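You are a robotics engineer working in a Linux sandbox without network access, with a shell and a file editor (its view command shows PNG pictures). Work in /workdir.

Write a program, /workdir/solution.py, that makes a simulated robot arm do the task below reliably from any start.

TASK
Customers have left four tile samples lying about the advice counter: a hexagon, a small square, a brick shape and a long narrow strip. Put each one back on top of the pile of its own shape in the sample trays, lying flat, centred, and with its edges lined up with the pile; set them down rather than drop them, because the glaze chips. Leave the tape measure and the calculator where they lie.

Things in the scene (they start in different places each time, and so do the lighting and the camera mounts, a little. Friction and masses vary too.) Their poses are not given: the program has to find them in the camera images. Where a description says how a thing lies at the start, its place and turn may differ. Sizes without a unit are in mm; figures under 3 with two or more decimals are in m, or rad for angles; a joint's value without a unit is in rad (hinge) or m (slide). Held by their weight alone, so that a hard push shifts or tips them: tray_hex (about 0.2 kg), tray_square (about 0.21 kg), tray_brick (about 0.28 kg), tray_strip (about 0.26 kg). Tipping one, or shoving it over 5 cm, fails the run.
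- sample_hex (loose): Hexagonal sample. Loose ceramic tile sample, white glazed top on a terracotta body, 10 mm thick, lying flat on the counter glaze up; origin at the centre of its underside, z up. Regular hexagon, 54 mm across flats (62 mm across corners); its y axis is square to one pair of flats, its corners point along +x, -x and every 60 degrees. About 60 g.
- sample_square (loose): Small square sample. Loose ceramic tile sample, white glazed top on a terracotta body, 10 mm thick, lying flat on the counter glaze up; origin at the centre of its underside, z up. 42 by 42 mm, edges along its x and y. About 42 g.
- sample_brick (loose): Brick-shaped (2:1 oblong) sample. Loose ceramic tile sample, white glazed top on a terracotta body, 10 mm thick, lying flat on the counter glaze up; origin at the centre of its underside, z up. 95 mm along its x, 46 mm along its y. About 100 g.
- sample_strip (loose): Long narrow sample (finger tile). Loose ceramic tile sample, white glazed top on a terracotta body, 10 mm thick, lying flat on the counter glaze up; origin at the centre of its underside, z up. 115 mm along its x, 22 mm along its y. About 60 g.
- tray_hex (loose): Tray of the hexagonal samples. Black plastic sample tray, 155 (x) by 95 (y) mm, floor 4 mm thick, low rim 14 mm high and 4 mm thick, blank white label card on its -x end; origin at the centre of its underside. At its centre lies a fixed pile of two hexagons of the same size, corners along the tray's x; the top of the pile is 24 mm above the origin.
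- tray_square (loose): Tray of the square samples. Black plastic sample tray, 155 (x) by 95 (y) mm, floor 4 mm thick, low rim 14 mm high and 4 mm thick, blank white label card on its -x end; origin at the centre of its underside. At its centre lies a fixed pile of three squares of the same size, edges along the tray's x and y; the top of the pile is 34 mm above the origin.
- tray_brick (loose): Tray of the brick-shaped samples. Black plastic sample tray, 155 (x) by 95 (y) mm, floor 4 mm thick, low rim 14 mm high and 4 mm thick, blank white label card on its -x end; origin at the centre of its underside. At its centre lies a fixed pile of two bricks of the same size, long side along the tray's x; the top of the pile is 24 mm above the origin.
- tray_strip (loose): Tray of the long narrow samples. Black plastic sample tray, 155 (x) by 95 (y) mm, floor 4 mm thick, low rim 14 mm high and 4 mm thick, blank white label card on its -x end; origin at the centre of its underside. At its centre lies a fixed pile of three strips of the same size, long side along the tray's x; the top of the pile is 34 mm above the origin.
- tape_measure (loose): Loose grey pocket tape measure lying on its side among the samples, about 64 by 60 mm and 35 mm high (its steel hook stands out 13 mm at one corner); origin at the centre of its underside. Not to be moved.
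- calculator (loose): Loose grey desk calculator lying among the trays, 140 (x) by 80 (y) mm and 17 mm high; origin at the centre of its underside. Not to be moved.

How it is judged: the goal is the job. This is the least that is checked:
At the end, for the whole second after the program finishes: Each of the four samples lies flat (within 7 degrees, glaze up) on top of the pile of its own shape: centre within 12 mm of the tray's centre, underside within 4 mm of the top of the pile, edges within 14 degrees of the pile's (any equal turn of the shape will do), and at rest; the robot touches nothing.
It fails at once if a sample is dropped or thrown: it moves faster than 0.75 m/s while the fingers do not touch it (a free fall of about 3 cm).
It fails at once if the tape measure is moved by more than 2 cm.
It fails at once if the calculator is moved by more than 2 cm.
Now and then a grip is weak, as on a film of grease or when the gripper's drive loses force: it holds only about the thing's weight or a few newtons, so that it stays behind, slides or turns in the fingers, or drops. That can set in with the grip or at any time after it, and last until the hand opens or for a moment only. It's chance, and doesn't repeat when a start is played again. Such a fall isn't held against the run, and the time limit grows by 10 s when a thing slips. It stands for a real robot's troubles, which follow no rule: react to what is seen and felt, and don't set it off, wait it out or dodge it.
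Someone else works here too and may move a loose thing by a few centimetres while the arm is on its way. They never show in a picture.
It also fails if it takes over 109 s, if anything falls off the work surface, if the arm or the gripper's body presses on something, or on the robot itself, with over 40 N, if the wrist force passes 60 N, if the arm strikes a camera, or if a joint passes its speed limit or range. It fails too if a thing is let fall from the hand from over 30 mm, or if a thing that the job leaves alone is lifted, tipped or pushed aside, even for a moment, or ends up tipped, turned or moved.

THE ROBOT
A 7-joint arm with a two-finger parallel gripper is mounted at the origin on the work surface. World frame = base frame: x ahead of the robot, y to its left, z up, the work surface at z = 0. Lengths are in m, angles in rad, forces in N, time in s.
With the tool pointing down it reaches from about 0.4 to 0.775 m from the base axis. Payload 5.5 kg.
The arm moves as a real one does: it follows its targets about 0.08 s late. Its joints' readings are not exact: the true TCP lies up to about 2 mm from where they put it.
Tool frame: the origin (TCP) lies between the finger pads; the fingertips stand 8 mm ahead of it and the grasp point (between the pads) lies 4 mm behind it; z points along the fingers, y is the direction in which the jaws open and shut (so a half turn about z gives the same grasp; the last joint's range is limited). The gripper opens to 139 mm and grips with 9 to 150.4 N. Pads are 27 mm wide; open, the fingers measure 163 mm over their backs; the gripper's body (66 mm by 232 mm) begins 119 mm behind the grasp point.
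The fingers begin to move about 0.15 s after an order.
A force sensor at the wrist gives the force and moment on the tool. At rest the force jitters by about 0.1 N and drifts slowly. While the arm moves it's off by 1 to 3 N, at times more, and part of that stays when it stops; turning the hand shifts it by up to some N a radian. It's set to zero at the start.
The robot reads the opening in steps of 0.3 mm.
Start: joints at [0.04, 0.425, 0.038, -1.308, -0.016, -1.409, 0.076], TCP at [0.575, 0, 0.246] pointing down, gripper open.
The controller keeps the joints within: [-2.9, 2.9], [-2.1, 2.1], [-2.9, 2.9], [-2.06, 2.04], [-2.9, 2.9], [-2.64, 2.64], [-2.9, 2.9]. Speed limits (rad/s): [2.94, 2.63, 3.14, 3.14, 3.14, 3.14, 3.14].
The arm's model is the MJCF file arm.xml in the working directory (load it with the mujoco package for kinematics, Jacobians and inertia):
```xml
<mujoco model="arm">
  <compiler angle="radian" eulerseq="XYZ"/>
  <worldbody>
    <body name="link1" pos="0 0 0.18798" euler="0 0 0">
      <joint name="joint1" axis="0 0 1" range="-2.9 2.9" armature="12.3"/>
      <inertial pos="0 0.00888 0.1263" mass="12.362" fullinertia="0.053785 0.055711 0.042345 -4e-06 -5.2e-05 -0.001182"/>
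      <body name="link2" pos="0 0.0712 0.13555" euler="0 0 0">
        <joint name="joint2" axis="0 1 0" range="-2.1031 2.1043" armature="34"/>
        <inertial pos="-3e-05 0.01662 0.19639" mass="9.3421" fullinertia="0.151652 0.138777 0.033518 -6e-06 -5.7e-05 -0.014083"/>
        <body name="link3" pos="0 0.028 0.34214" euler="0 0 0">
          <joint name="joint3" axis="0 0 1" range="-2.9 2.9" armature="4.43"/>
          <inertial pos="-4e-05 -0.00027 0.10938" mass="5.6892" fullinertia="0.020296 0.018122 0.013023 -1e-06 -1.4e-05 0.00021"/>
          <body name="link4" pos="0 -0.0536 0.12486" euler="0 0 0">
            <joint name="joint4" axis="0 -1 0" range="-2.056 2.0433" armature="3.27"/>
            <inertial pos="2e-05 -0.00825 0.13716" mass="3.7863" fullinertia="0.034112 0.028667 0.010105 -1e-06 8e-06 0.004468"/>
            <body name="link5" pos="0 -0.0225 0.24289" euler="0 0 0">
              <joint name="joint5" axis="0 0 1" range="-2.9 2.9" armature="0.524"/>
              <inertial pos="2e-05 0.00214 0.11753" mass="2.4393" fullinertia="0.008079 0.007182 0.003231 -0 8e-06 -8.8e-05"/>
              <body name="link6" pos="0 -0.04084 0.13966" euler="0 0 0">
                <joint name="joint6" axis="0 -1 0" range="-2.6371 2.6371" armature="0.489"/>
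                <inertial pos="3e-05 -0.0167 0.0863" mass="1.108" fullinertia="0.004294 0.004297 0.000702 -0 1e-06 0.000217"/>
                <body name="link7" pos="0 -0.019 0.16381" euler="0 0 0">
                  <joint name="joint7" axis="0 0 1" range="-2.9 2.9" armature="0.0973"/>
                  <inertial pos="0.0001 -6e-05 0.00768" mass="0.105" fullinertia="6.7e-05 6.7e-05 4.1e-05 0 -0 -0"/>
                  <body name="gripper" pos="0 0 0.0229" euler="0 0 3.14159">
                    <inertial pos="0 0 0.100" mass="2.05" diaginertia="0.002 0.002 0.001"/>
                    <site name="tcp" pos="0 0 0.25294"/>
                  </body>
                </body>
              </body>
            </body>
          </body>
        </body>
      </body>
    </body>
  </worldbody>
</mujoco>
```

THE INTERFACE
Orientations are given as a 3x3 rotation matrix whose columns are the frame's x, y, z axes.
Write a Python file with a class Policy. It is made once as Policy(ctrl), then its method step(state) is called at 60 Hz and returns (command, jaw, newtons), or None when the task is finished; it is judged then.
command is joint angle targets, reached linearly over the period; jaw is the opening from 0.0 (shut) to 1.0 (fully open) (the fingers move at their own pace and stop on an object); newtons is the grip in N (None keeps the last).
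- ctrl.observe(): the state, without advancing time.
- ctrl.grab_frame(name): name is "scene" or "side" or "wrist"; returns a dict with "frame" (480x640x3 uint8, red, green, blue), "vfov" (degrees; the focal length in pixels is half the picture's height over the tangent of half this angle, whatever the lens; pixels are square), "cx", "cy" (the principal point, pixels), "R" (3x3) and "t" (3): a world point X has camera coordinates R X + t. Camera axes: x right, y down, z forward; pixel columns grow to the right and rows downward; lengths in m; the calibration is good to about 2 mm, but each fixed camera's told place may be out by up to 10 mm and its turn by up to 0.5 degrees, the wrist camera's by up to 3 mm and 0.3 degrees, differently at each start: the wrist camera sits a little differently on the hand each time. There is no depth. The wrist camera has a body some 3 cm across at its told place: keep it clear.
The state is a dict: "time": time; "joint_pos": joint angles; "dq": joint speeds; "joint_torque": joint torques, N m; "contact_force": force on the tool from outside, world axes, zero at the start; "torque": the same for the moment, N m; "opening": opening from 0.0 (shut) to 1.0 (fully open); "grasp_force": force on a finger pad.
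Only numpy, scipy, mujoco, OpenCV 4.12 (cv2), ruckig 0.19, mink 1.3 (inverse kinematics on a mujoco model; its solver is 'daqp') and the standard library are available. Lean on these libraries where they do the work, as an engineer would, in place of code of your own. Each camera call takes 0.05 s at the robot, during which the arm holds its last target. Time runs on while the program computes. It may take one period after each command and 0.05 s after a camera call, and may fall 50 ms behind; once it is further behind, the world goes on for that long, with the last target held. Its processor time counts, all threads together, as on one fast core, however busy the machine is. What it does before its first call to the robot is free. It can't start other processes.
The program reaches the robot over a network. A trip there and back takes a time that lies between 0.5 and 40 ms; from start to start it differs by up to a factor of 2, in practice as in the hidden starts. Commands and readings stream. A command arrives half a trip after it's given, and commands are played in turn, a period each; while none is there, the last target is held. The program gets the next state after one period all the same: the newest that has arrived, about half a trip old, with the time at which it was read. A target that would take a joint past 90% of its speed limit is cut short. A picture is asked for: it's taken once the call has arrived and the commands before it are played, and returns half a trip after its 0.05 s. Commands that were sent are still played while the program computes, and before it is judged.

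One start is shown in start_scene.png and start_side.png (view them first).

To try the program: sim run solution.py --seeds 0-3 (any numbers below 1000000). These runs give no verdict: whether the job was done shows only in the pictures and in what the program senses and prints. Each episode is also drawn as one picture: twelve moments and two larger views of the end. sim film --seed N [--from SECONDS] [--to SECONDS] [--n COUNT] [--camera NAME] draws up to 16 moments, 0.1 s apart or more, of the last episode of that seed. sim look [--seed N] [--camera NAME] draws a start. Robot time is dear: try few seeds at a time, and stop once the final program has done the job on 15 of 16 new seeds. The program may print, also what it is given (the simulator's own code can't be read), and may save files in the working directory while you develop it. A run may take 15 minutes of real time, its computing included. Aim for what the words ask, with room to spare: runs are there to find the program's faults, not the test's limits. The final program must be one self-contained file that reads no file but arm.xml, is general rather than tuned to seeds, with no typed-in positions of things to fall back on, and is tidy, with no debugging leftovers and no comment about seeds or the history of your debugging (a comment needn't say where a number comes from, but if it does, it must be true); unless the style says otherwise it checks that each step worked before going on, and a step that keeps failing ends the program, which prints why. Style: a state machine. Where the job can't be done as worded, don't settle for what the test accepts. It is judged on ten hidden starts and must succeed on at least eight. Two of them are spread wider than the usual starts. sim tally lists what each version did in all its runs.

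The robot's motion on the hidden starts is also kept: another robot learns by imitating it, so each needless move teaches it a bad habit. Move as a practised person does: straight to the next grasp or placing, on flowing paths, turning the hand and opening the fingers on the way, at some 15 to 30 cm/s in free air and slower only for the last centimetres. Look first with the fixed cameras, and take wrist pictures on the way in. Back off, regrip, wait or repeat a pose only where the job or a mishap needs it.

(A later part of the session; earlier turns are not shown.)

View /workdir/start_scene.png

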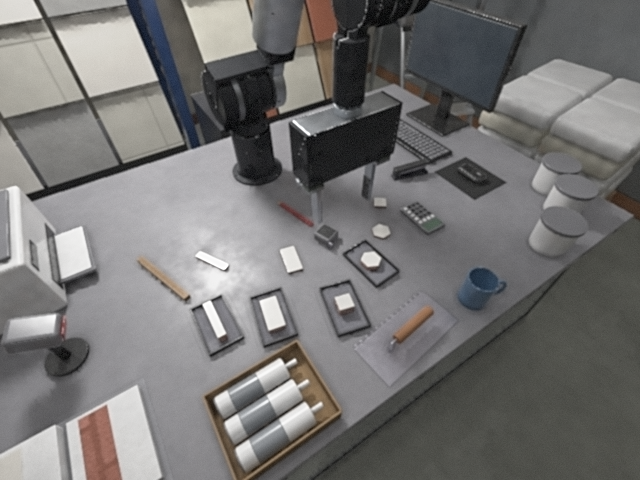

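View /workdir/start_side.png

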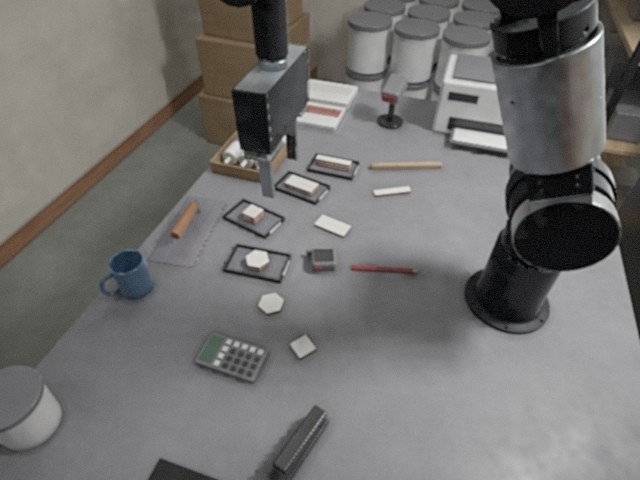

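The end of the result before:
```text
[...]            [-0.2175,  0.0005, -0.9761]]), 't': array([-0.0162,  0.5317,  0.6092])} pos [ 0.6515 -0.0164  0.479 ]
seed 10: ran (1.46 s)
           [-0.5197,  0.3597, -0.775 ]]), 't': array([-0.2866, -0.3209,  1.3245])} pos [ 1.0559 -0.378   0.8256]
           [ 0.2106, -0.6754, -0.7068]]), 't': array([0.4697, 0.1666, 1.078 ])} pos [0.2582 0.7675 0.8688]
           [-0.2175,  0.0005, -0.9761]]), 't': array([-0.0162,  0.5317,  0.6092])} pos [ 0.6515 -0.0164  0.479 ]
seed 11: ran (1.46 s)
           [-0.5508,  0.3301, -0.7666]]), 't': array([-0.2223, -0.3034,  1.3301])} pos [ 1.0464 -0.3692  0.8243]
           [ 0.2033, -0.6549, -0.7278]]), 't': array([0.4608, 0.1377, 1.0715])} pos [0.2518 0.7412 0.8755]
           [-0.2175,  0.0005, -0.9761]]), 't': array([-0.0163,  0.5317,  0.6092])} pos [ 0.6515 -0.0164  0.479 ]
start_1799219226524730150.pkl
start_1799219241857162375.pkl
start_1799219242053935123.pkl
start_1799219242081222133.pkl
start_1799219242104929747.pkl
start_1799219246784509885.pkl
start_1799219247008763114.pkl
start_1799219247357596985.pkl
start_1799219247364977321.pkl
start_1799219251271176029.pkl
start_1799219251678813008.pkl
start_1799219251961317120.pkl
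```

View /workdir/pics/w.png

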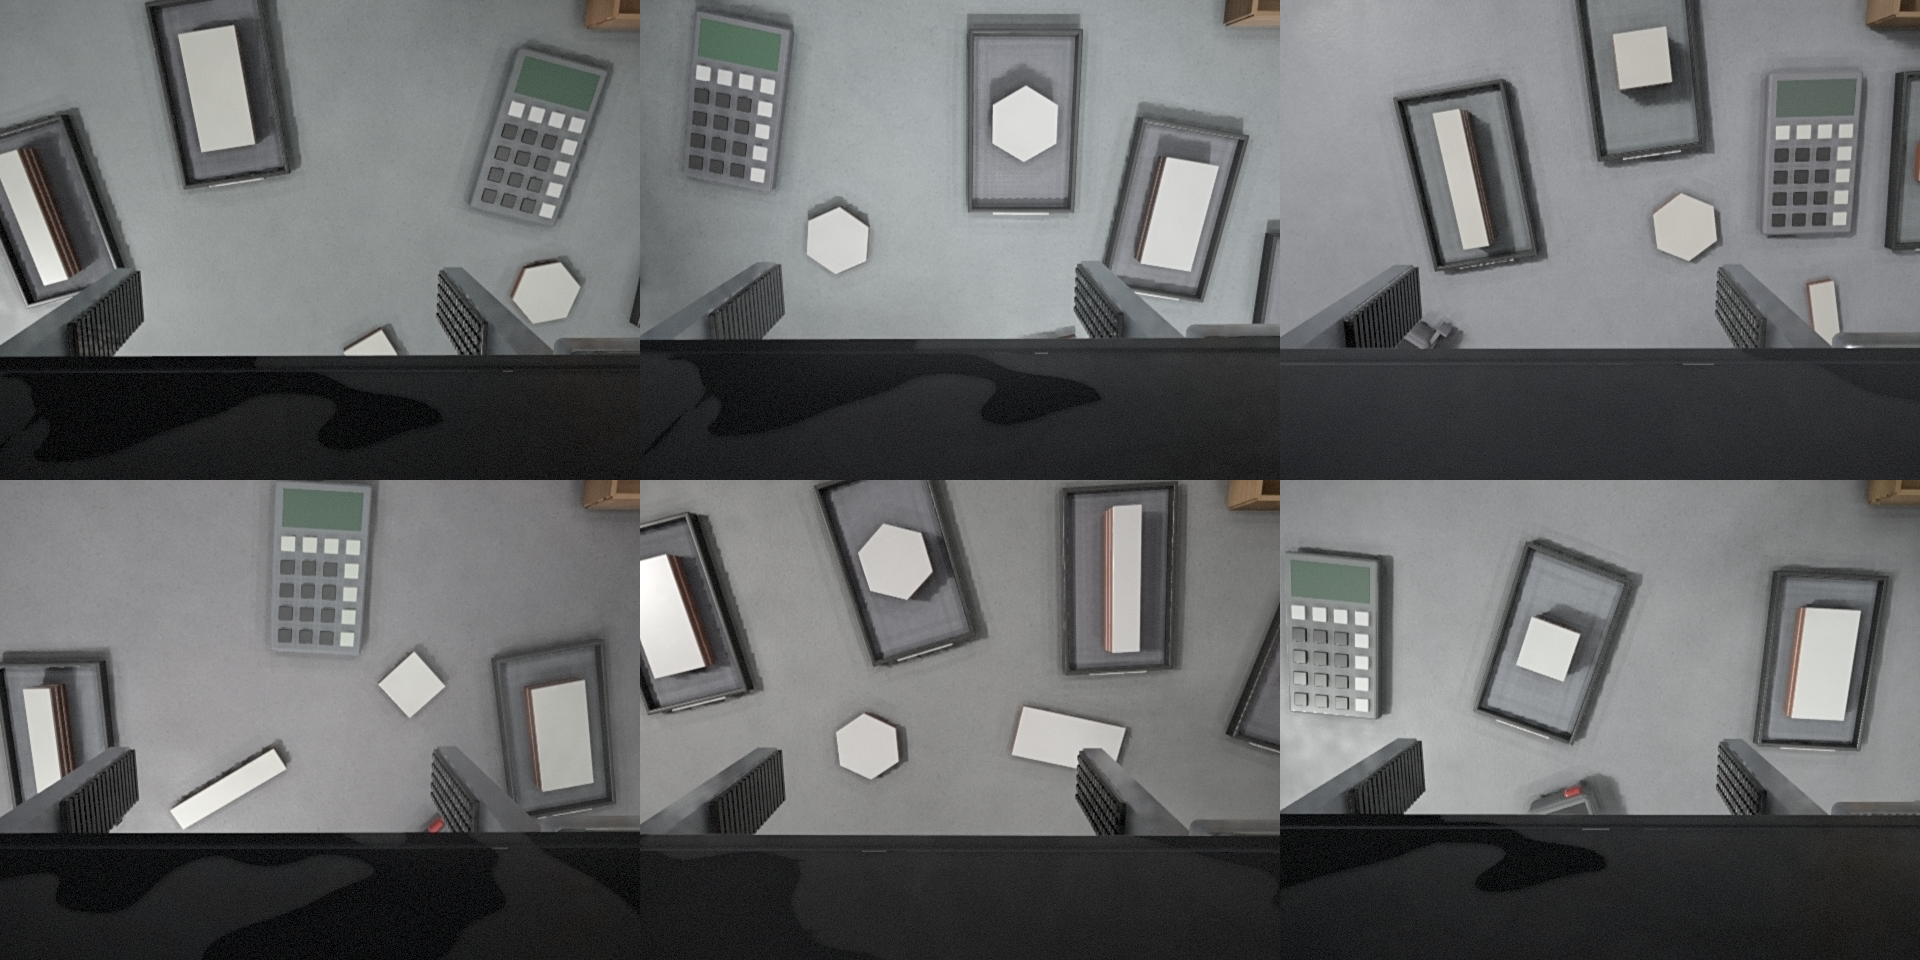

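```bash
cd /workdir; cat > dev/rect.py <<'E'
import pickle,glob,cv2,numpy as np,sys
fs=sorted(glob.glob('data/start_*.pkl'))
D=[pickle.load(open(f,'rb')) for f in fs]
def rect(f,z,res=0.0015):
    F=240/np.tan(np.radians(f['vfov'])/2)
    K=np.array([[F,0,f['cx']],[0,F,f['cy']],[0,0,1]])
    R,t=f['R'],f['t']
    # u -> -y , v -> -x
    A=np.array([[0,-res,0.9],[-res,0,0.6],[0,0,z]])
    H=K@(R@A+np.outer(t,[0,0,1]))
    return cv2.warpPerspective(f['frame'],H,(int(1.2/res),int(0.7/res)),flags=cv2.INTER_CUBIC|cv2.WARP_INVERSE_MAP)
for k in range(3):
    im=np.vstack([np.hstack([rect(d['scene'],.01),rect(d['side'],.01)]) for d in D[4*k:4*k+4]])
    cv2.imwrite(f'pics/r{k}.png',im[...,::-1])
E
python dev/rect.py
```

View /workdir/pics/r0.png

View /workdir/pics/r1.png

View /workdir/pics/r2.png

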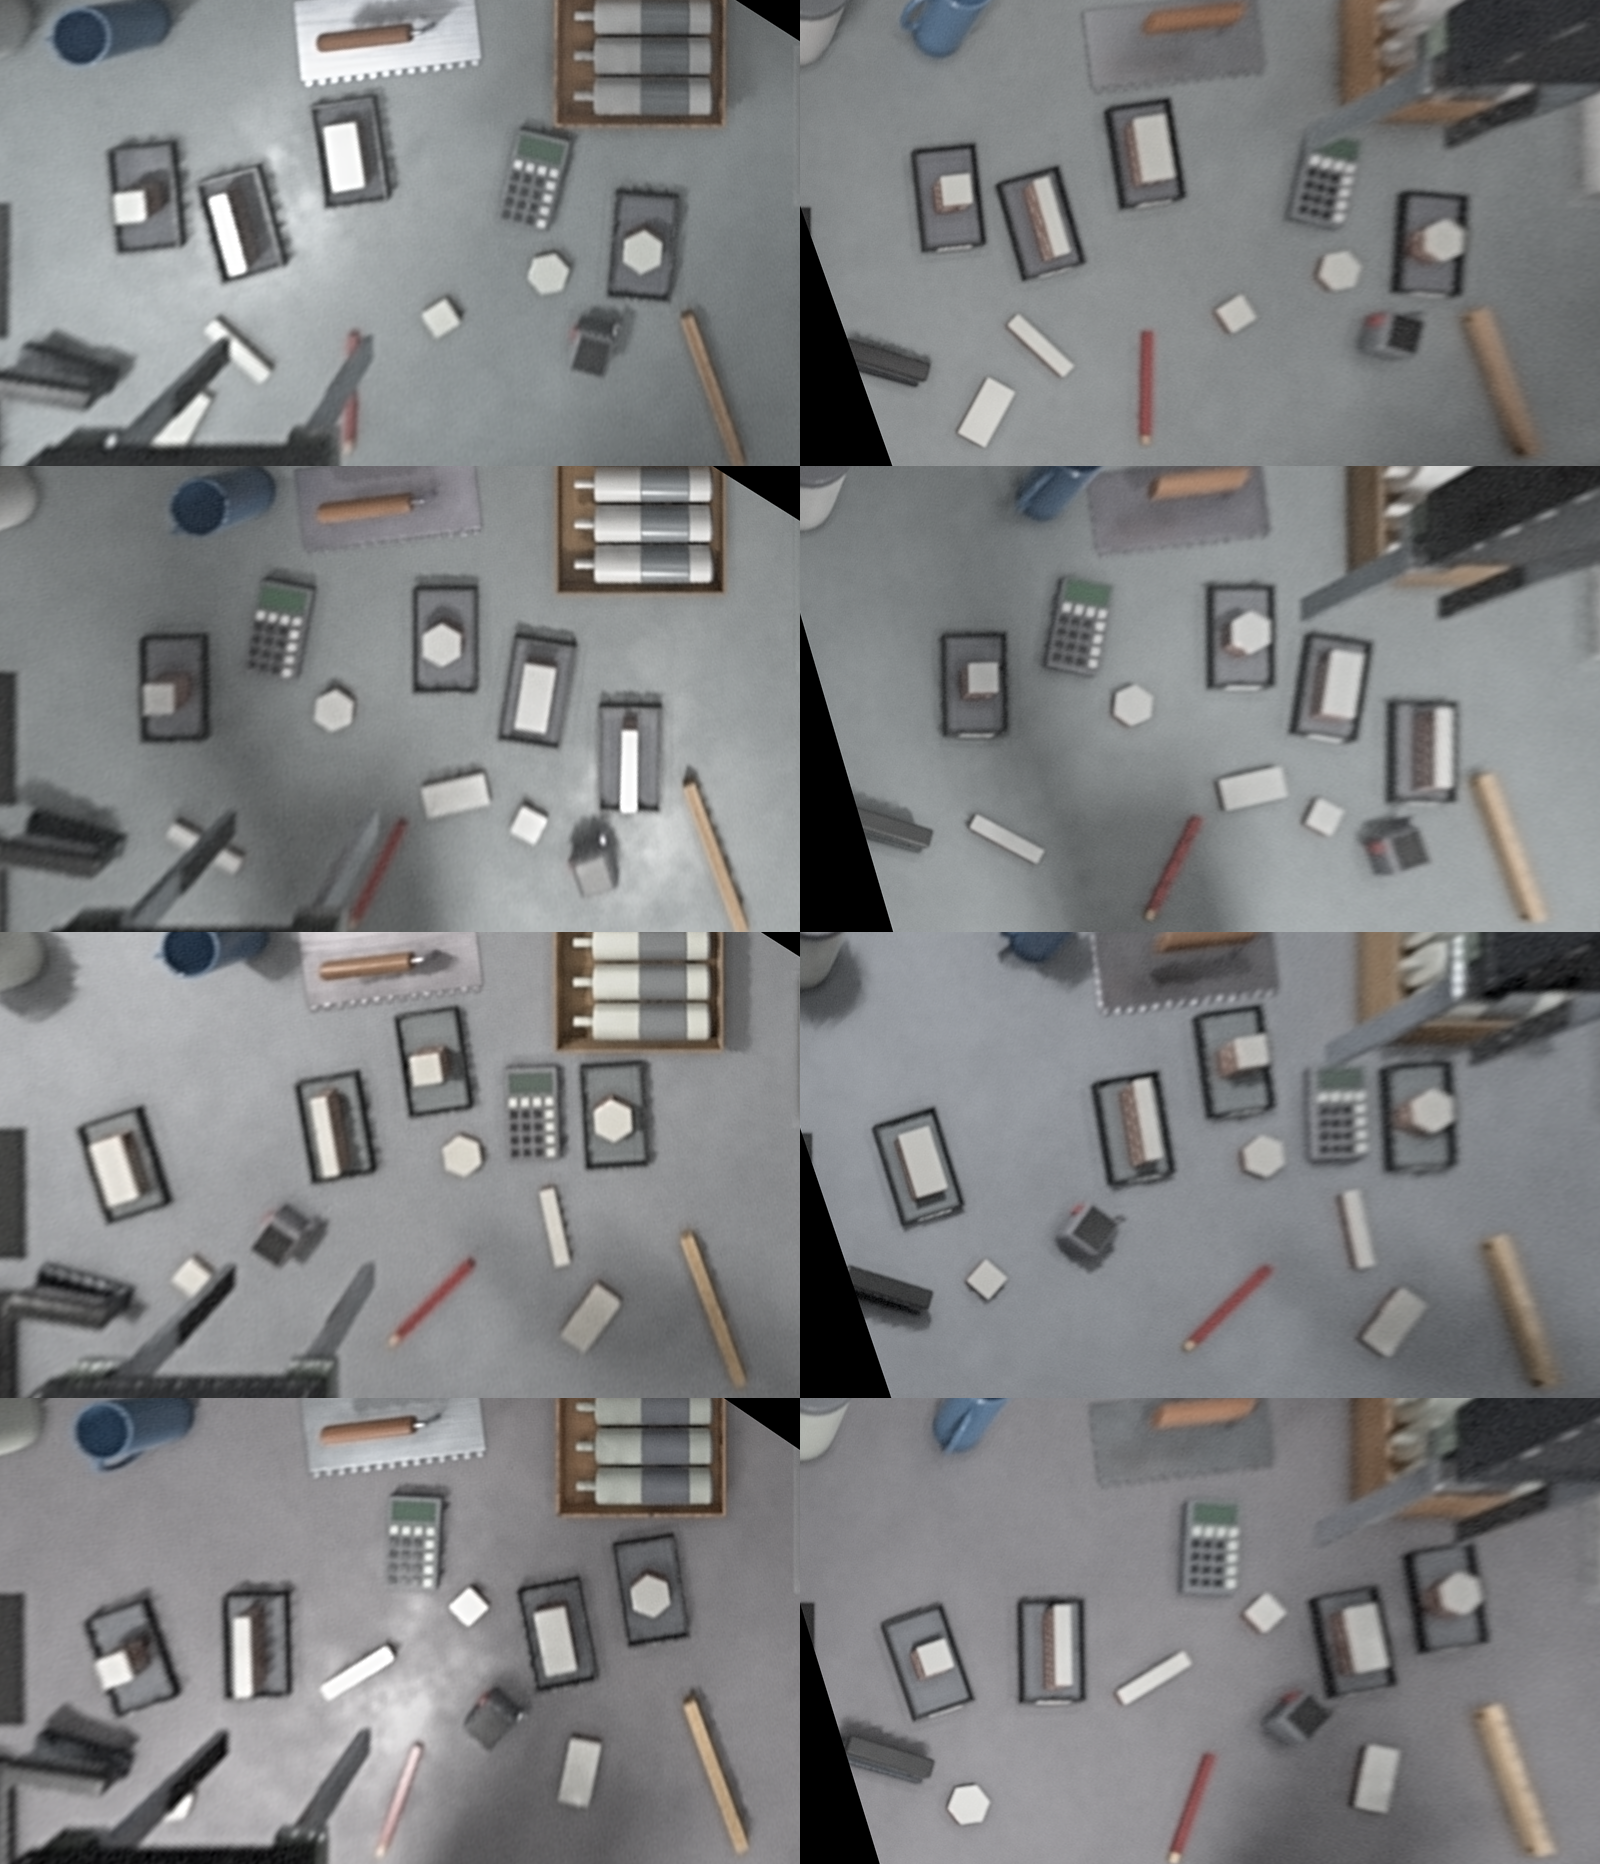

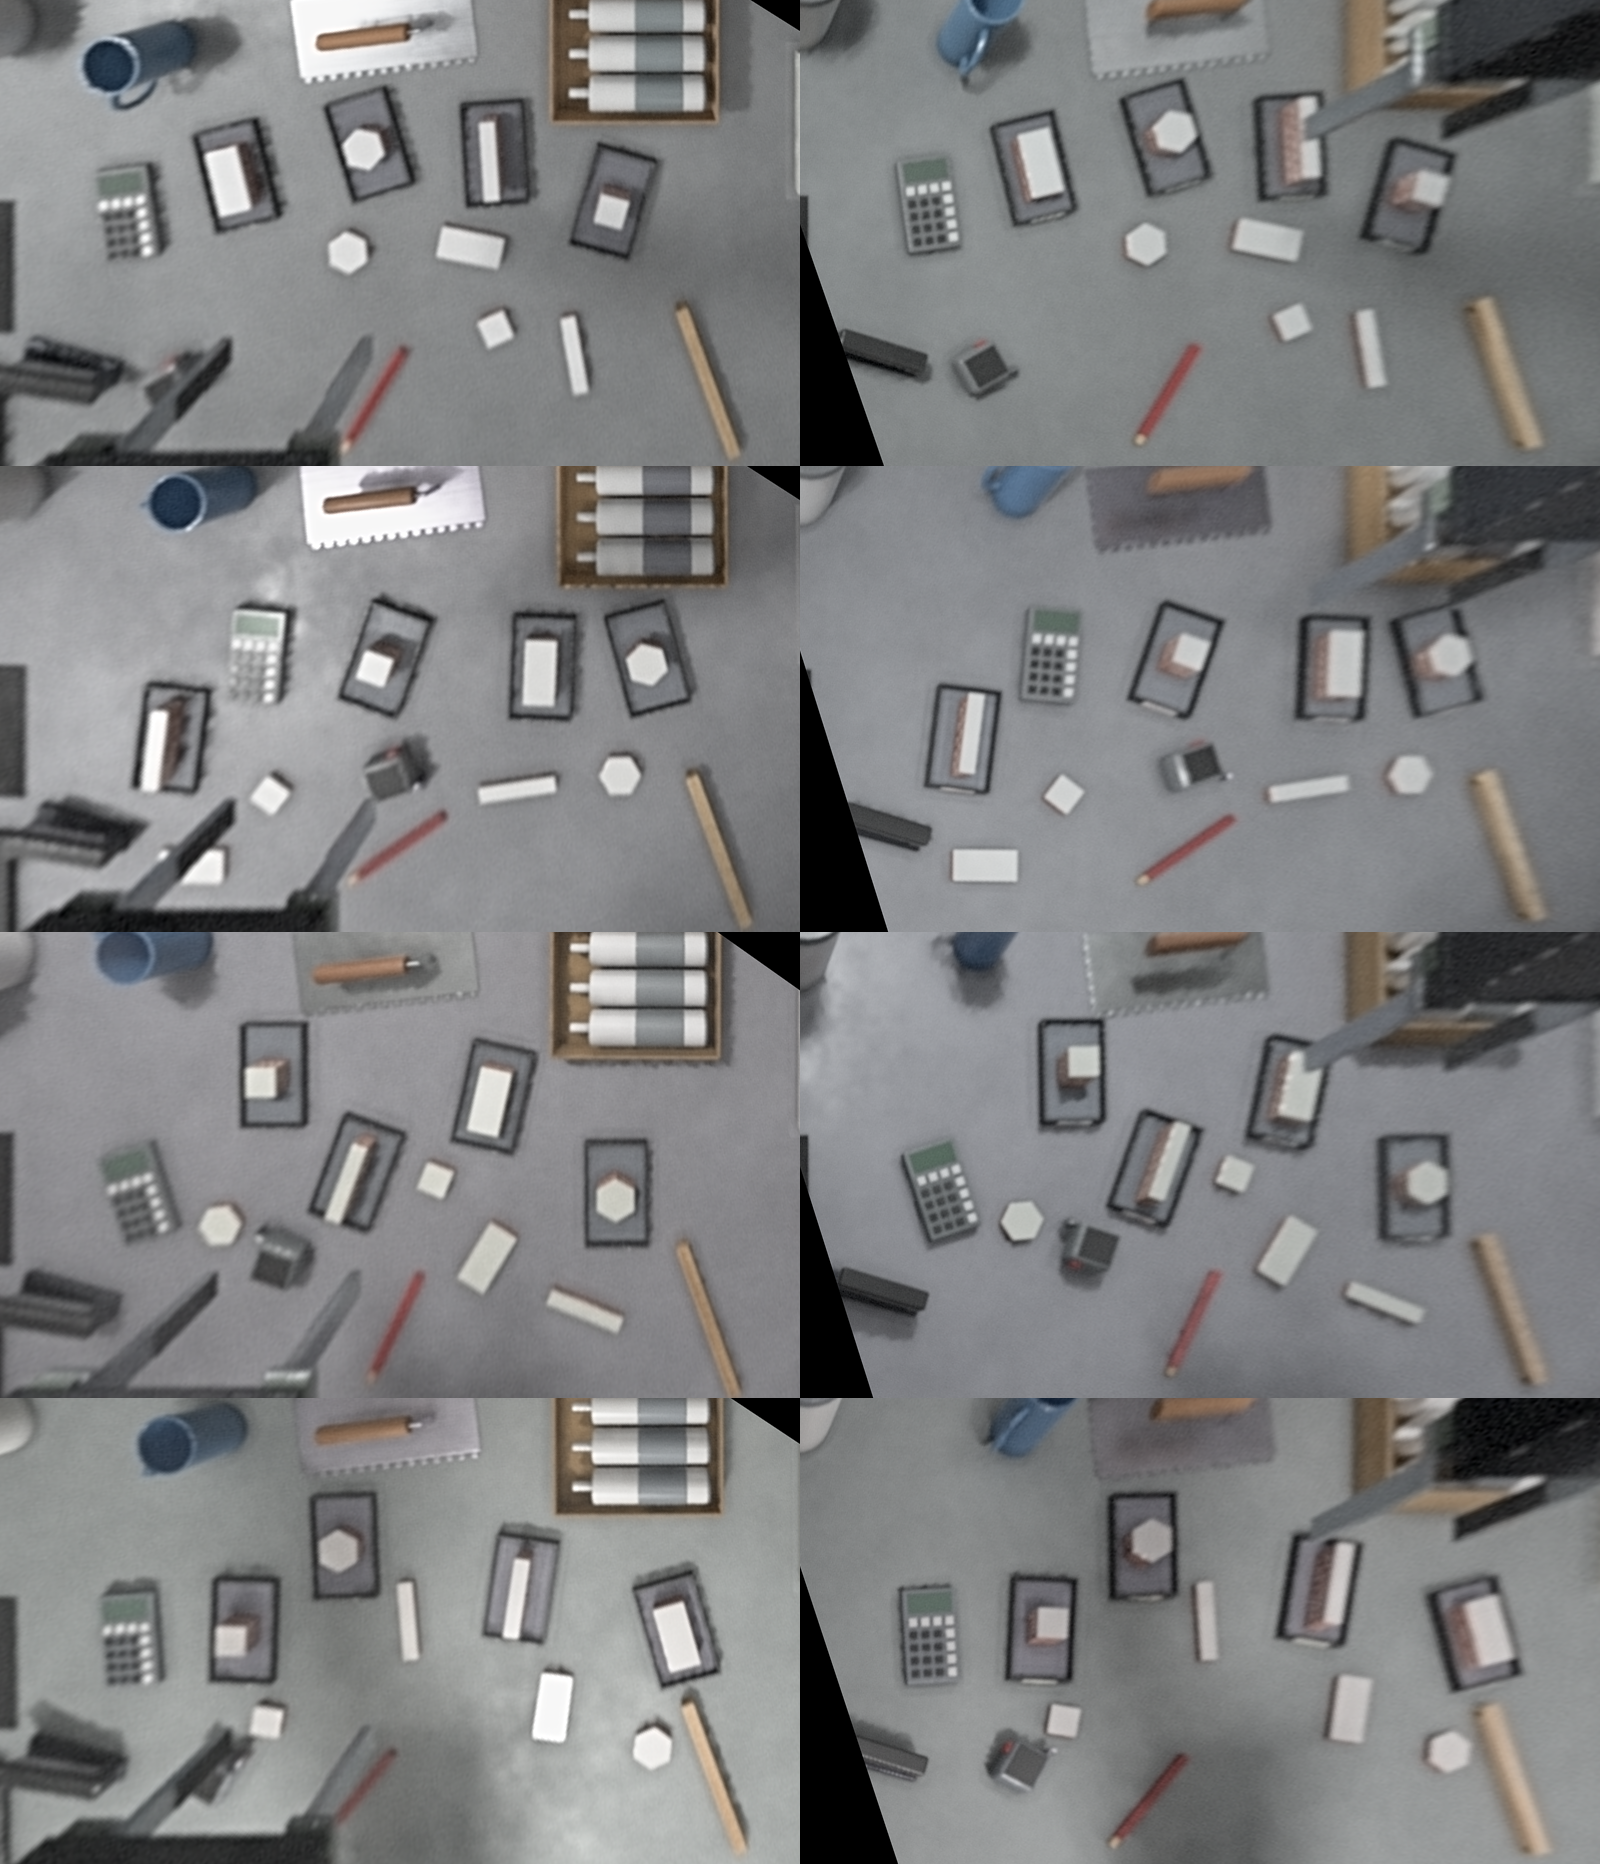

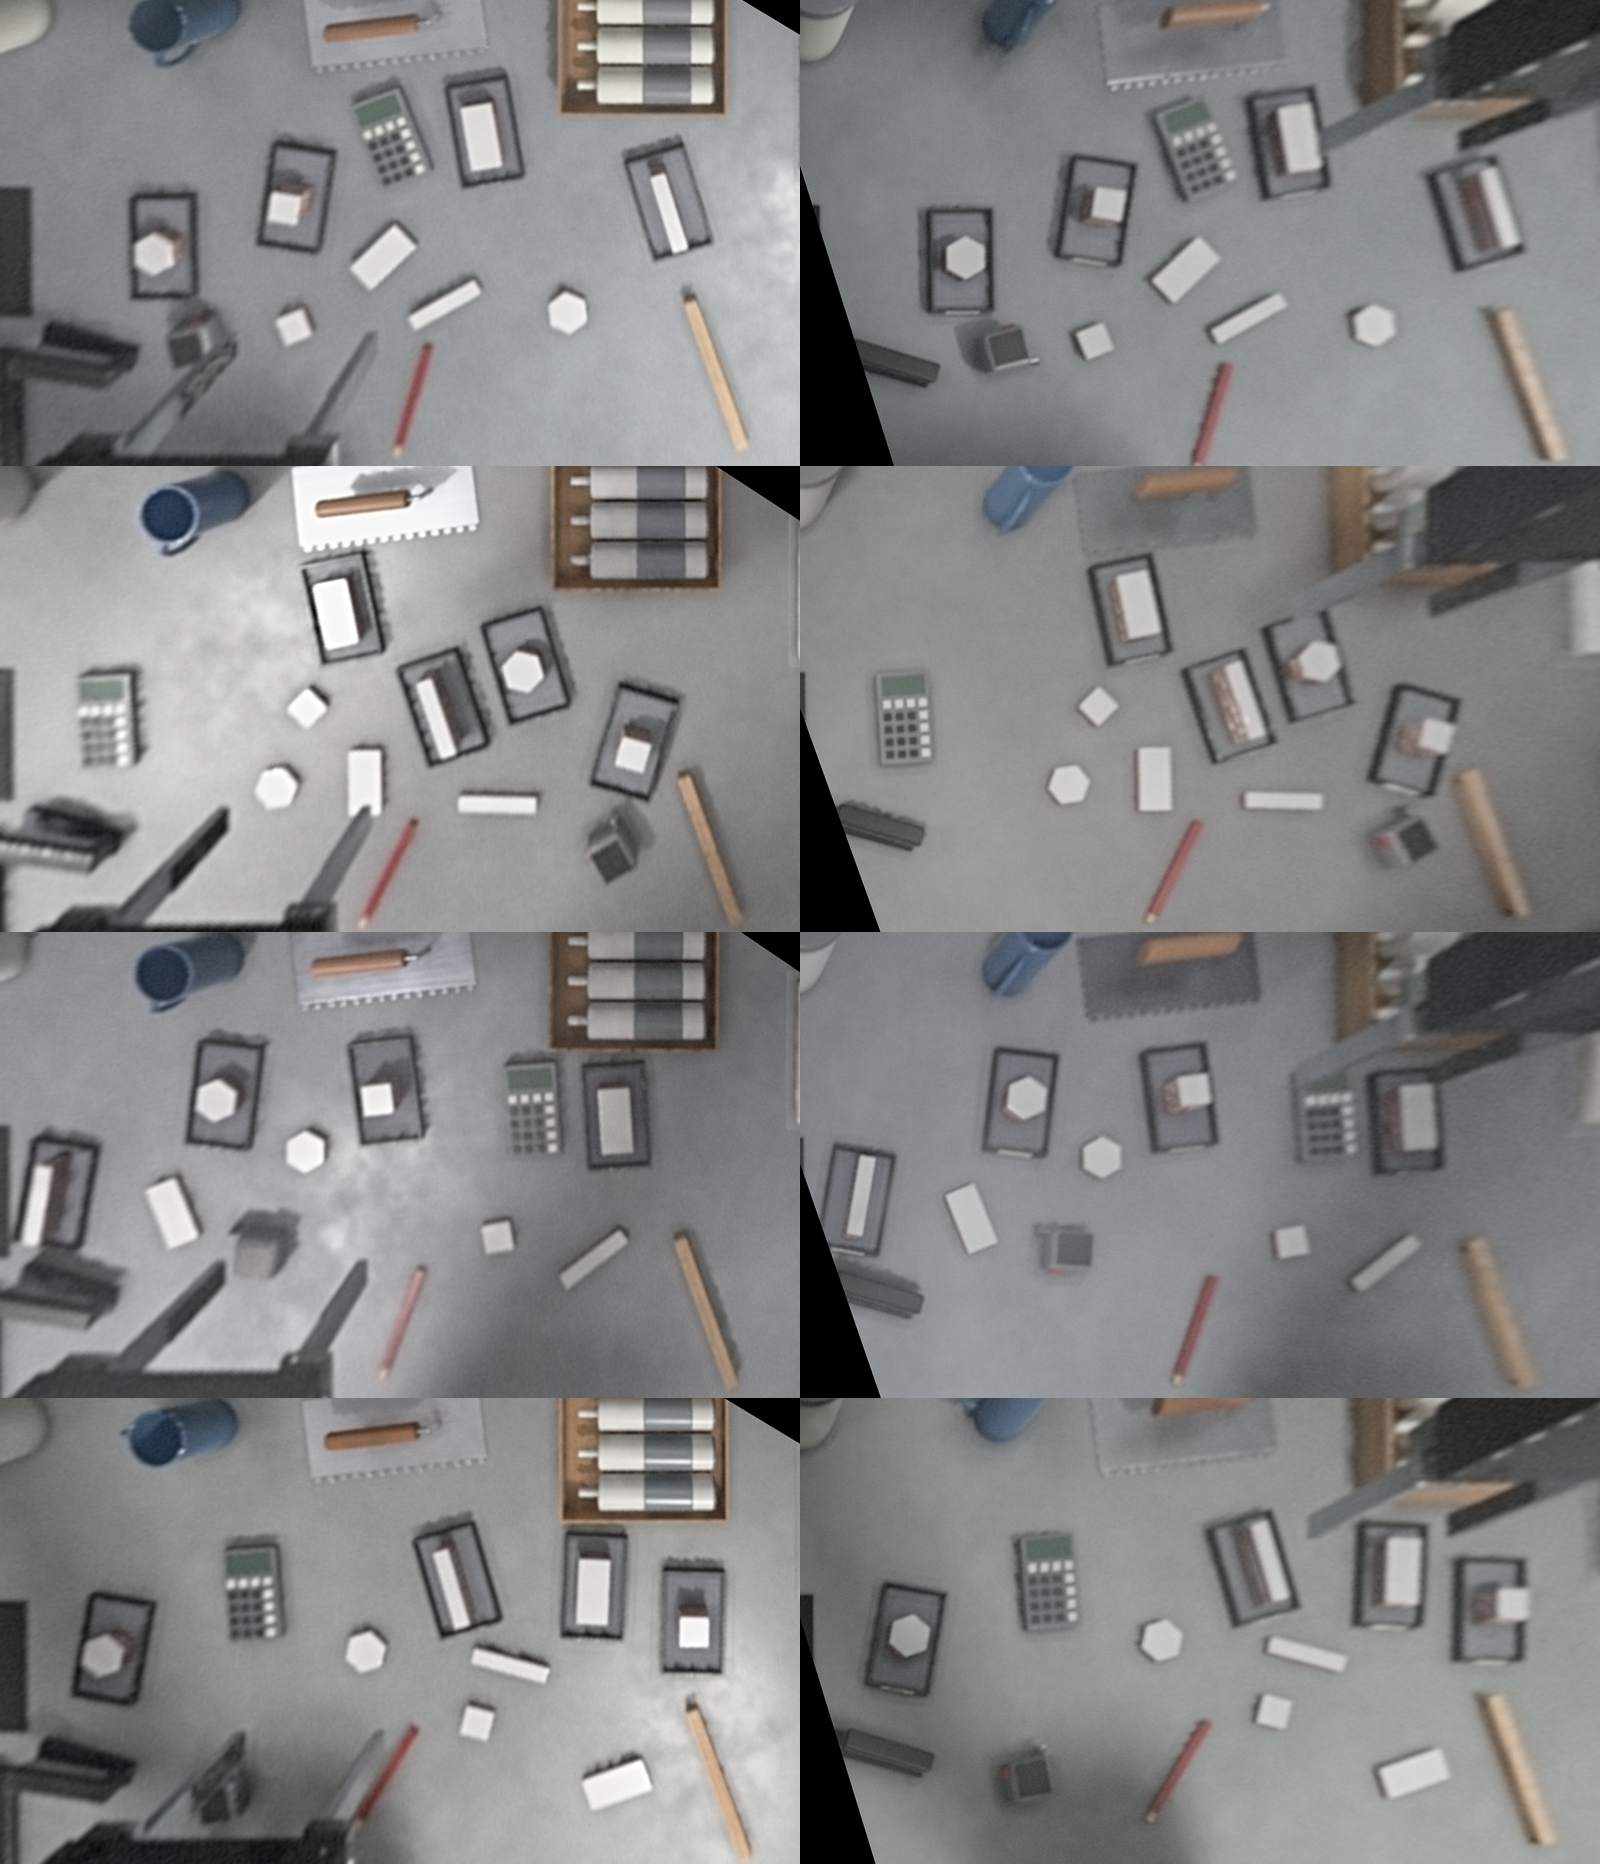

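```bash
cd /workdir; cat > dev/kin.py <<'E'
import mujoco,mink,numpy as np,pickle,glob,time,cv2
np.set_printoptions(precision=4,suppress=True)
m=mujoco.MjModel.from_xml_path('arm.xml'); c=mink.Configuration(m)
D=[pickle.load(open(f,'rb')) for f in sorted(glob.glob('data/start_*.pkl'))]
for d in D[:3]:
    c.update(d['state']['joint_pos']); T=c.get_transform_frame_to_world('tcp','site').as_matrix()
    w=d['wrist']; E=np.eye(4);E[:3,:3]=w['R'];E[:3,3]=w['t']
    print(T[:3]); print(np.linalg.inv(E@T)[:3], w['vfov'],w['cx'],w['cy'])
q0=D[0]['state']['joint_pos']
ft=mink.FrameTask('tcp','site',1.0,0.3); pt=mink.PostureTask(m,[0,0,1e-2,0,0,0,0]); pt.set_target(np.zeros(7))
lim=[mink.ConfigurationLimit(m,min_distance_from_limits=0.03)]
for z in (0.011,0.08):
  for r in (.36,.38,.39,.4,.41,.42,.43,.45,.7,.76,.78,.8):
    c.update(q0); G=np.diag([-1.,1,-1,1]); G[:3,3]=r,0,z; ft.set_target(mink.SE3.from_matrix(G))
    t=time.time()
    for i in range(300): c.integrate_inplace(mink.solve_ik(c,[ft,pt],1/60,'daqp',damping=1e-5,limits=lim),1/60)
    print(z,r,c.q,ft.compute_error(c),round((time.time()-t)/300*1e3,2))
im=np.vstack([np.hstack([cv2.resize(D[i]['wrist']['frame'][y:y+240,x:x+200],None,fx=3,fy=3,interpolation=cv2.INTER_CUBIC) for i,x,y in r]) for r in ([(0,120,0),(1,280,0),(2,100,60)],[(3,440,130),(4,160,0),(5,170,40)])])
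cv2.imwrite('pics/z.png',im[...,::-1])
E
python dev/kin.py; python -c "
import ruckig;print([a for a in dir(ruckig.InputParameter) if a[0]!='_'])"
```

View /workdir/pics/z.png

```text
[[ 1.      0.     -0.0014  0.5746]
 [ 0.     -1.      0.0001  0.0001]
 [-0.0014 -0.0001 -1.      0.2459]]
[[ 0.0001 -0.9764 -0.2162  0.0765]
 [ 1.      0.0002 -0.0003  0.0165]
 [ 0.0004 -0.2162  0.9764 -0.2332]] 48.69354369825683 321.54554857822467 240.22344125516906
[[ 1.      0.0001 -0.0013  0.5746]
 [ 0.0001 -1.      0.0001  0.0001]
 [-0.0013 -0.0001 -1.      0.2459]]
[[ 0.     -0.9763 -0.2162  0.0765]
 [ 1.      0.0001 -0.0004  0.0165]
 [ 0.0004 -0.2162  0.9763 -0.2332]] 48.69354369825683 321.54554857822467 240.22344125516906
[[ 1.      0.     -0.0013  0.5746]
 [ 0.     -1.      0.0002  0.0001]
 [-0.0013 -0.0002 -1.      0.2459]]
[[ 0.0001 -0.9763 -0.2162  0.0765]
 [ 1.      0.0002 -0.0003  0.0165]
 [ 0.0003 -0.2162  0.9763 -0.2332]] 48.69354369825683 321.54554857822467 240.22344125516906
0.011 0.36 [ 0.3052  0.4446 -0.1184 -2.026  -0.0298 -0.7899 -2.87  ] [ 0.0224 -0.0137  0.0098 -0.0959 -0.0971 -0.054 ] 0.19
0.011 0.38 [ 0.2192  0.4374 -0.0424 -2.026  -0.062  -0.7756 -2.87  ] [ 0.0188 -0.0109  0.007  -0.0795 -0.0818 -0.0452] 0.19
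0.011 0.39 [ 0.176   0.4344 -0.0036 -2.026  -0.0777 -0.769  -2.87  ] [ 0.0169 -0.0095  0.0057 -0.0711 -0.074  -0.0407] 0.21
0.011 0.4 [ 0.1329  0.4318  0.0354 -2.026  -0.0932 -0.7627 -2.87  ] [ 0.0151 -0.0082  0.0047 -0.0627 -0.0661 -0.036 ] 0.22
0.011 0.41 [ 0.09    0.4296  0.0745 -2.026  -0.1083 -0.7566 -2.87  ] [ 0.0132 -0.007   0.0037 -0.0542 -0.058  -0.0314] 0.17
0.011 0.42 [ 0.0476  0.4279  0.1135 -2.026  -0.1231 -0.7506 -2.87  ] [ 0.0113 -0.0058  0.0028 -0.0457 -0.0497 -0.0266] 0.17
0.011 0.43 [ 0.006   0.4266  0.1521 -2.026  -0.1376 -0.7447 -2.87  ] [ 0.0093 -0.0046  0.0021 -0.0372 -0.0412 -0.0219] 0.14
0.011 0.45 [-0.0741  0.4256  0.2271 -2.026  -0.1652 -0.7326 -2.87  ] [ 0.0053 -0.0025  0.0009 -0.0206 -0.0233 -0.0123] 0.14
0.011 0.7 [-0.1727  0.8027  0.4049 -1.3102 -0.3259 -1.093  -2.87  ] [-0.     -0.0001 -0.     -0.001   0.0003 -0.0008] 0.15
0.011 0.76 [-2.6683 -0.945   2.87   -1.1027  0.1923 -1.1256 -2.87  ] [-0.0006 -0.0053  0.0009 -0.0454  0.0089 -0.0449] 0.15
0.011 0.78 [-2.6902 -0.997   2.87   -0.9933  0.1981 -1.1837 -2.87  ] [-0.0002 -0.0055  0.0008 -0.0443  0.0063 -0.0475] 0.18
0.011 0.8 [ 2.87   -0.9403 -2.6427 -1.1451  0.0498 -0.9026  2.87  ] [-0.0382  0.0549  0.006   0.4112  0.2586  0.2355] 0.16
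0.08 0.36 [ 0.3467  0.2756 -0.1545 -2.026  -0.0378 -0.9119 -2.87  ] [ 0.0123 -0.0126  0.0094 -0.0851 -0.0508 -0.0508] 0.11
0.08 0.38 [ 0.207   0.2703 -0.023  -2.026  -0.0691 -0.9042 -2.87  ] [ 0.0106 -0.0101  0.0062 -0.071  -0.044  -0.0426] 0.09
0.08 0.39 [ 0.1365  0.2684  0.0444 -2.026  -0.0838 -0.9015 -2.87  ] [ 0.0097 -0.0088  0.0049 -0.0632 -0.0405 -0.0382] 0.13
0.08 0.4 [ 0.0665  0.267   0.112  -2.026  -0.0978 -0.8992 -2.87  ] [ 0.0087 -0.0076  0.0037 -0.0551 -0.0368 -0.0335] 0.13
0.08 0.41 [-0.002   0.2664  0.1789 -2.026  -0.111  -0.8972 -2.87  ] [ 0.0077 -0.0063  0.0028 -0.0467 -0.0327 -0.0287] 0.12
0.08 0.42 [-0.0682  0.2664  0.2442 -2.026  -0.1234 -0.895  -2.87  ] [ 0.0066 -0.0051  0.002  -0.0382 -0.0281 -0.0237] 0.15
0.08 0.43 [-0.1314  0.2672  0.307  -2.026  -0.1351 -0.8925 -2.87  ] [ 0.0053 -0.0039  0.0013 -0.0296 -0.0228 -0.0186] 0.13
0.08 0.45 [-0.2461  0.2707  0.4223 -2.026  -0.1565 -0.8857 -2.87  ] [ 0.0023 -0.0017  0.0003 -0.013  -0.0099 -0.0082] 0.16
0.08 0.7 [-0.2044  0.7308  0.4693 -1.2573 -0.3276 -1.2274 -2.87  ] [-0.     -0.0001 -0.     -0.0011  0.0003 -0.0011] 0.18
0.08 0.76 [ 2.87   -0.9508  0.2322  0.8561 -2.87   -1.3504 -2.87  ] [-0.0171  0.0189  0.0287  0.4557 -0.0397 -0.4591] 0.18
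0.08 0.78 [ 2.87   -1.1119 -1.625  -0.3584 -1.2356 -1.7804 -2.4631] [ 0.1174  0.1473  0.1091  0.1801  0.1427 -0.521 ] 0.15
0.08 0.8 [ 2.87   -0.8807 -2.87   -1.1593 -2.87    0.957  -0.254 ] [-0.0347  0.0393  0.0071  0.409   0.222  -0.    ] 0.17
Traceback (most recent call last):
  File "<string>", line 2, in <module>
    import ruckig;print([a for a in dir(ruckig.InputParameter) if a[0]!='_'])
    ^^^^^^^^^^^^^
ImportError: libstdc++.so.6: cannot open shared object file: No such file or directory
```

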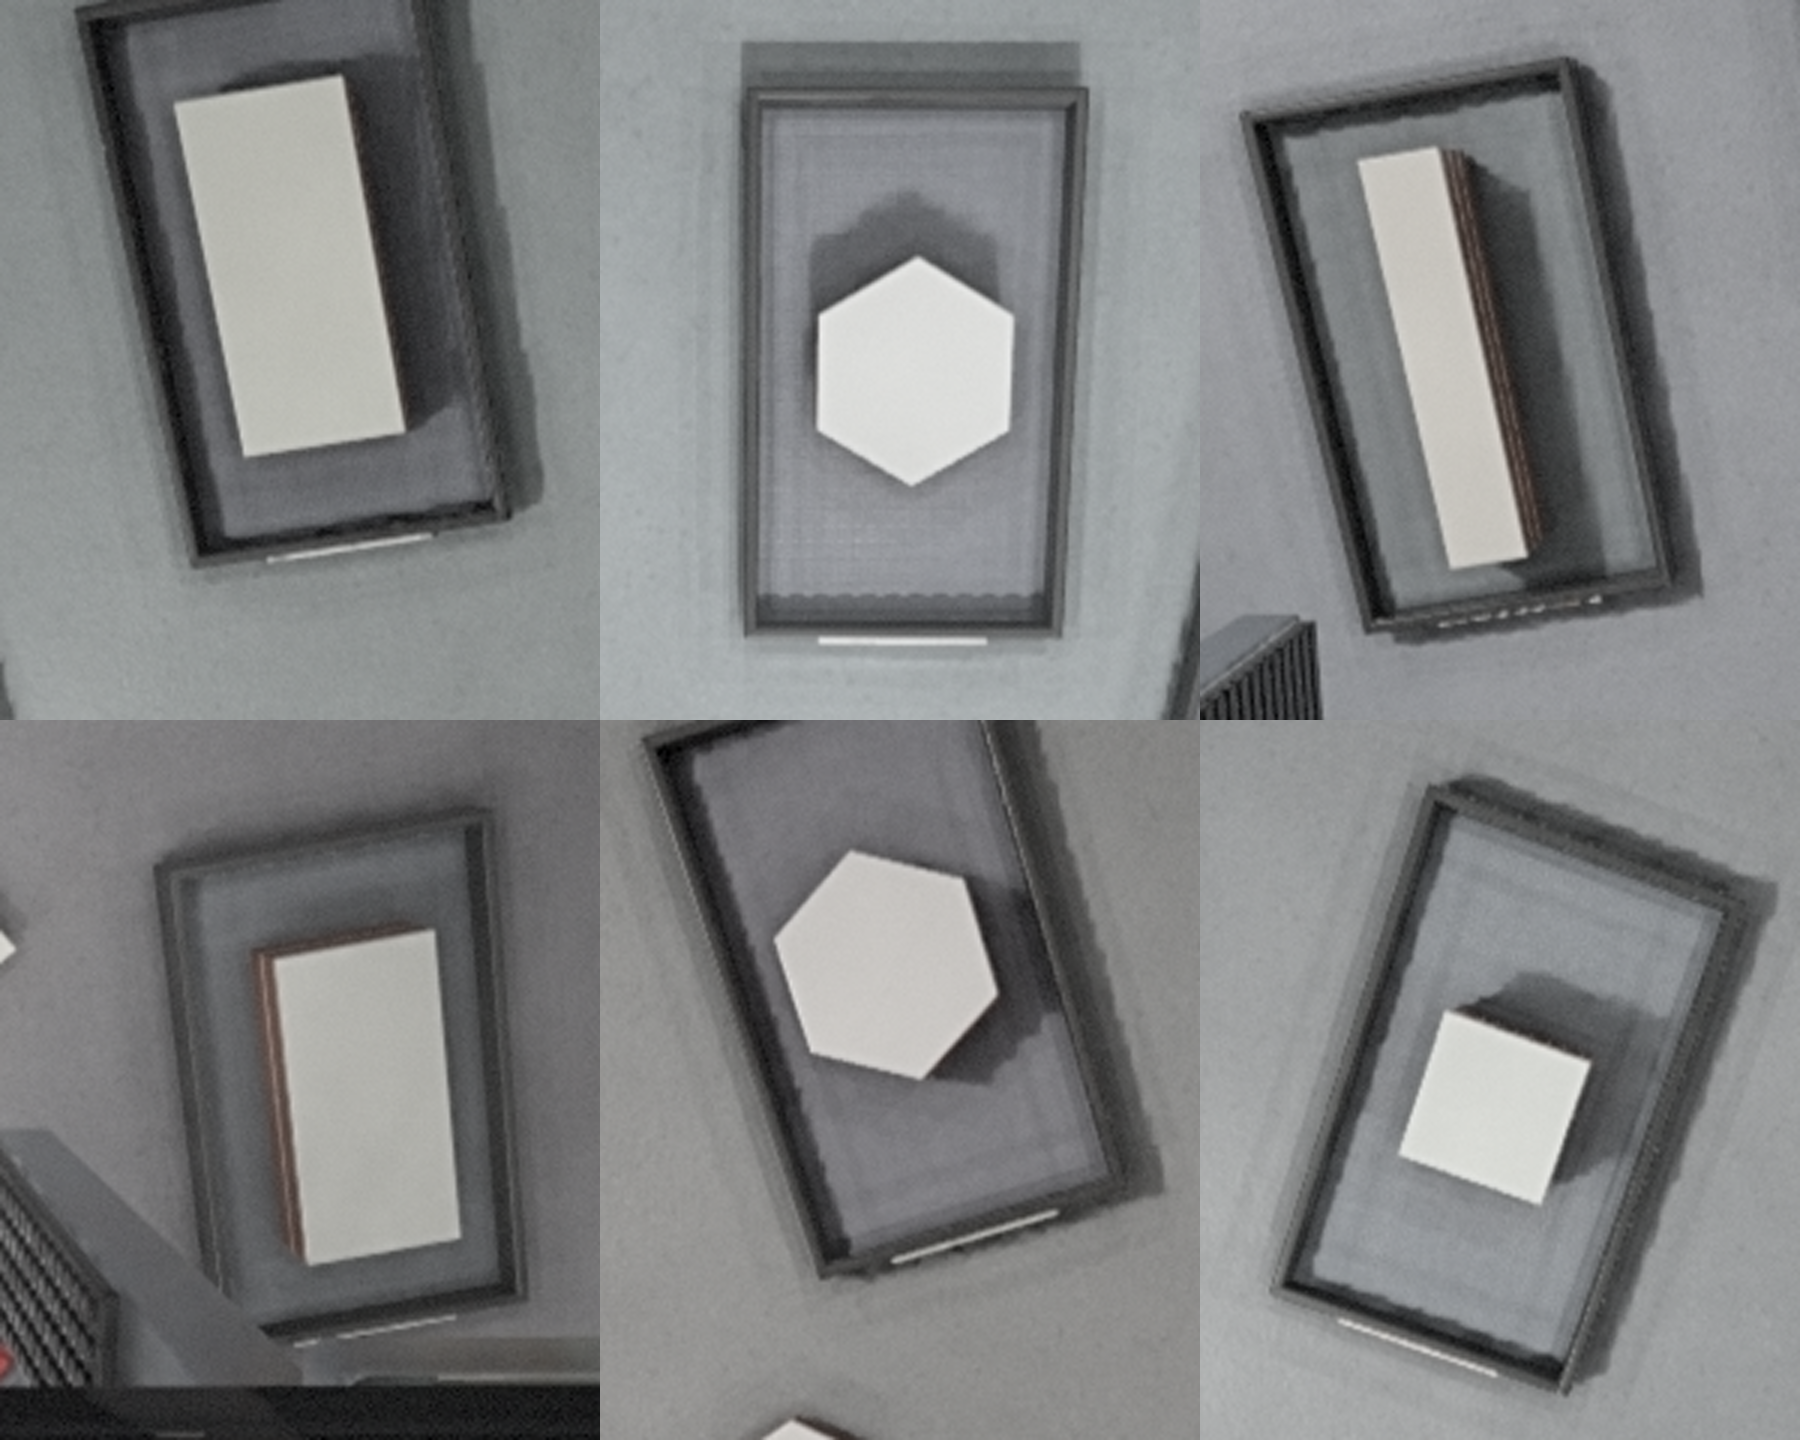

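```bash
cd /workdir; sed -i 's/np.diag(\[-1.,1,-1,1\])/np.diag([1.,-1,-1,1])/' dev/kin.py; python dev/kin.py | tail -24; python -c "
import numpy, ruckig;print([a for a in dir(ruckig.InputParameter) if a[0]!='_'],[a for a in dir(ruckig.Trajectory) if a[0]!='_'])"; python -c "
import cv2, mujoco, ruckig; print('ok', cv2.getNumThreads())"
```

```text
0.011 0.36 [ 0.6065  0.5865 -0.6779 -2.026   0.5549 -0.7206 -0.4213] [-0.0007  0.      0.0001 -0.0005  0.003   0.    ] 0.1
0.011 0.38 [ 0.4788  0.5206 -0.4981 -2.026   0.3843 -0.688  -0.2654] [-0.0004  0.      0.0001 -0.0004  0.0021  0.    ] 0.13
0.011 0.39 [ 0.4129  0.4966 -0.4116 -2.026   0.3087 -0.6799 -0.197 ] [-0.0004  0.      0.0001 -0.0003  0.0017  0.    ] 0.2
0.011 0.4 [ 0.3462  0.4771 -0.3263 -2.026   0.2382 -0.6755 -0.1334] [-0.0003  0.      0.0001 -0.0003  0.0013  0.    ] 0.11
0.011 0.41 [ 0.2789  0.4614 -0.2419 -2.026   0.1721 -0.6741 -0.0736] [-0.0002  0.      0.     -0.0002  0.001   0.    ] 0.09
0.011 0.42 [ 0.2114  0.4489 -0.1579 -2.026   0.1097 -0.6752 -0.0169] [-0.0001  0.      0.     -0.0001  0.0007  0.    ] 0.09
0.011 0.43 [ 0.1436  0.4392 -0.074  -2.026   0.0502 -0.6784  0.0375] [-0.0001  0.      0.     -0.0001  0.0003  0.    ] 0.09
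0.011 0.45 [ 0.0817  0.4498 -0.     -1.9952  0.     -0.6966  0.0817] [ 0. -0. -0.  0.  0.  0.] 0.09
0.011 0.7 [ 0.0525  0.8729  0.     -1.167  -0.     -1.1016  0.0525] [ 0.  0. -0.  0.  0.  0.] 0.09
0.011 0.76 [ 0.0484  1.0122  0.     -0.8788 -0.     -1.2506  0.0484] [-0.  0.  0.  0.  0.  0.] 0.1
0.011 0.78 [ 0.0471  1.0684 -0.     -0.7608 -0.     -1.3124  0.0471] [ 0. -0. -0.  0.  0.  0.] 0.17
0.011 0.8 [ 0.0459  1.134  -0.     -0.622  -0.     -1.3856  0.0459] [0. 0. 0. 0. 0. 0.] 0.16
0.08 0.36 [ 0.5236  0.3313 -0.4999 -2.026   0.2124 -0.8362 -0.0971] [-0.0005  0.      0.0002 -0.0004  0.0025  0.    ] 0.16
0.08 0.38 [ 0.3549  0.2977 -0.3057 -2.026   0.1198 -0.8359 -0.0188] [-0.0003  0.      0.0001 -0.0003  0.0015  0.    ] 0.14
0.08 0.39 [ 0.272   0.2864 -0.2109 -2.026   0.08   -0.8378  0.0158] [-0.0002  0.      0.0001 -0.0002  0.001   0.    ] 0.14
0.08 0.4 [ 0.1904  0.2779 -0.1172 -2.026   0.0433 -0.8405  0.0487] [-0.0001  0.      0.0001 -0.0001  0.0006  0.    ] 0.11
0.08 0.41 [ 0.1099  0.2718 -0.0241 -2.026   0.0087 -0.844   0.0809] [-0.      0.      0.     -0.      0.0001  0.    ] 0.14
0.08 0.42 [ 0.0876  0.2838  0.     -2.0069  0.     -0.8509  0.0876] [0. 0. 0. 0. 0. 0.] 0.15
0.08 0.43 [ 0.0855  0.3016 -0.     -1.9808  0.     -0.8593  0.0855] [ 0.  0. -0.  0.  0.  0.] 0.15
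0.08 0.45 [ 0.0817  0.3369 -0.     -1.9277  0.     -0.877   0.0817] [ 0. -0.  0.  0.  0.  0.] 0.14
0.08 0.7 [ 0.0525  0.809  -0.     -1.0981 -0.     -1.2345  0.0525] [ 0.  0. -0.  0.  0.  0.] 0.11
0.08 0.76 [ 0.0484  0.9623  0.     -0.7947 -0.     -1.3846  0.0484] [-0.  0.  0.  0.  0.  0.] 0.12
0.08 0.78 [ 0.0471  1.0258 -0.     -0.6654 -0.     -1.4504  0.0471] [ 0. -0.  0.  0.  0.  0.] 0.13
0.08 0.8 [ 0.0459  1.1032  0.     -0.5051 -0.     -1.5332  0.0459] [0. 0. 0. 0. 0. 0.] 0.13
['control_interface', 'current_acceleration', 'current_position', 'current_velocity', 'degrees_of_freedom', 'duration_discretization', 'enabled', 'intermediate_positions', 'interrupt_calculation_duration', 'max_acceleration', 'max_jerk', 'max_position', 'max_velocity', 'min_acceleration', 'min_position', 'min_velocity', 'minimum_duration', 'per_dof_control_interface', 'per_dof_synchronization', 'per_section_max_acceleration', 'per_section_max_jerk', 'per_section_max_position', 'per_section_max_velocity', 'per_section_min_acceleration', 'per_section_min_position', 'per_section_min_velocity', 'per_section_minimum_duration', 'synchronization', 'target_acceleration', 'target_position', 'target_velocity', 'validate'] ['at_time', 'degrees_of_freedom', 'duration', 'get_first_time_at_position', 'independent_min_durations', 'intermediate_durations', 'position_extrema', 'profiles']
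ok 4
```

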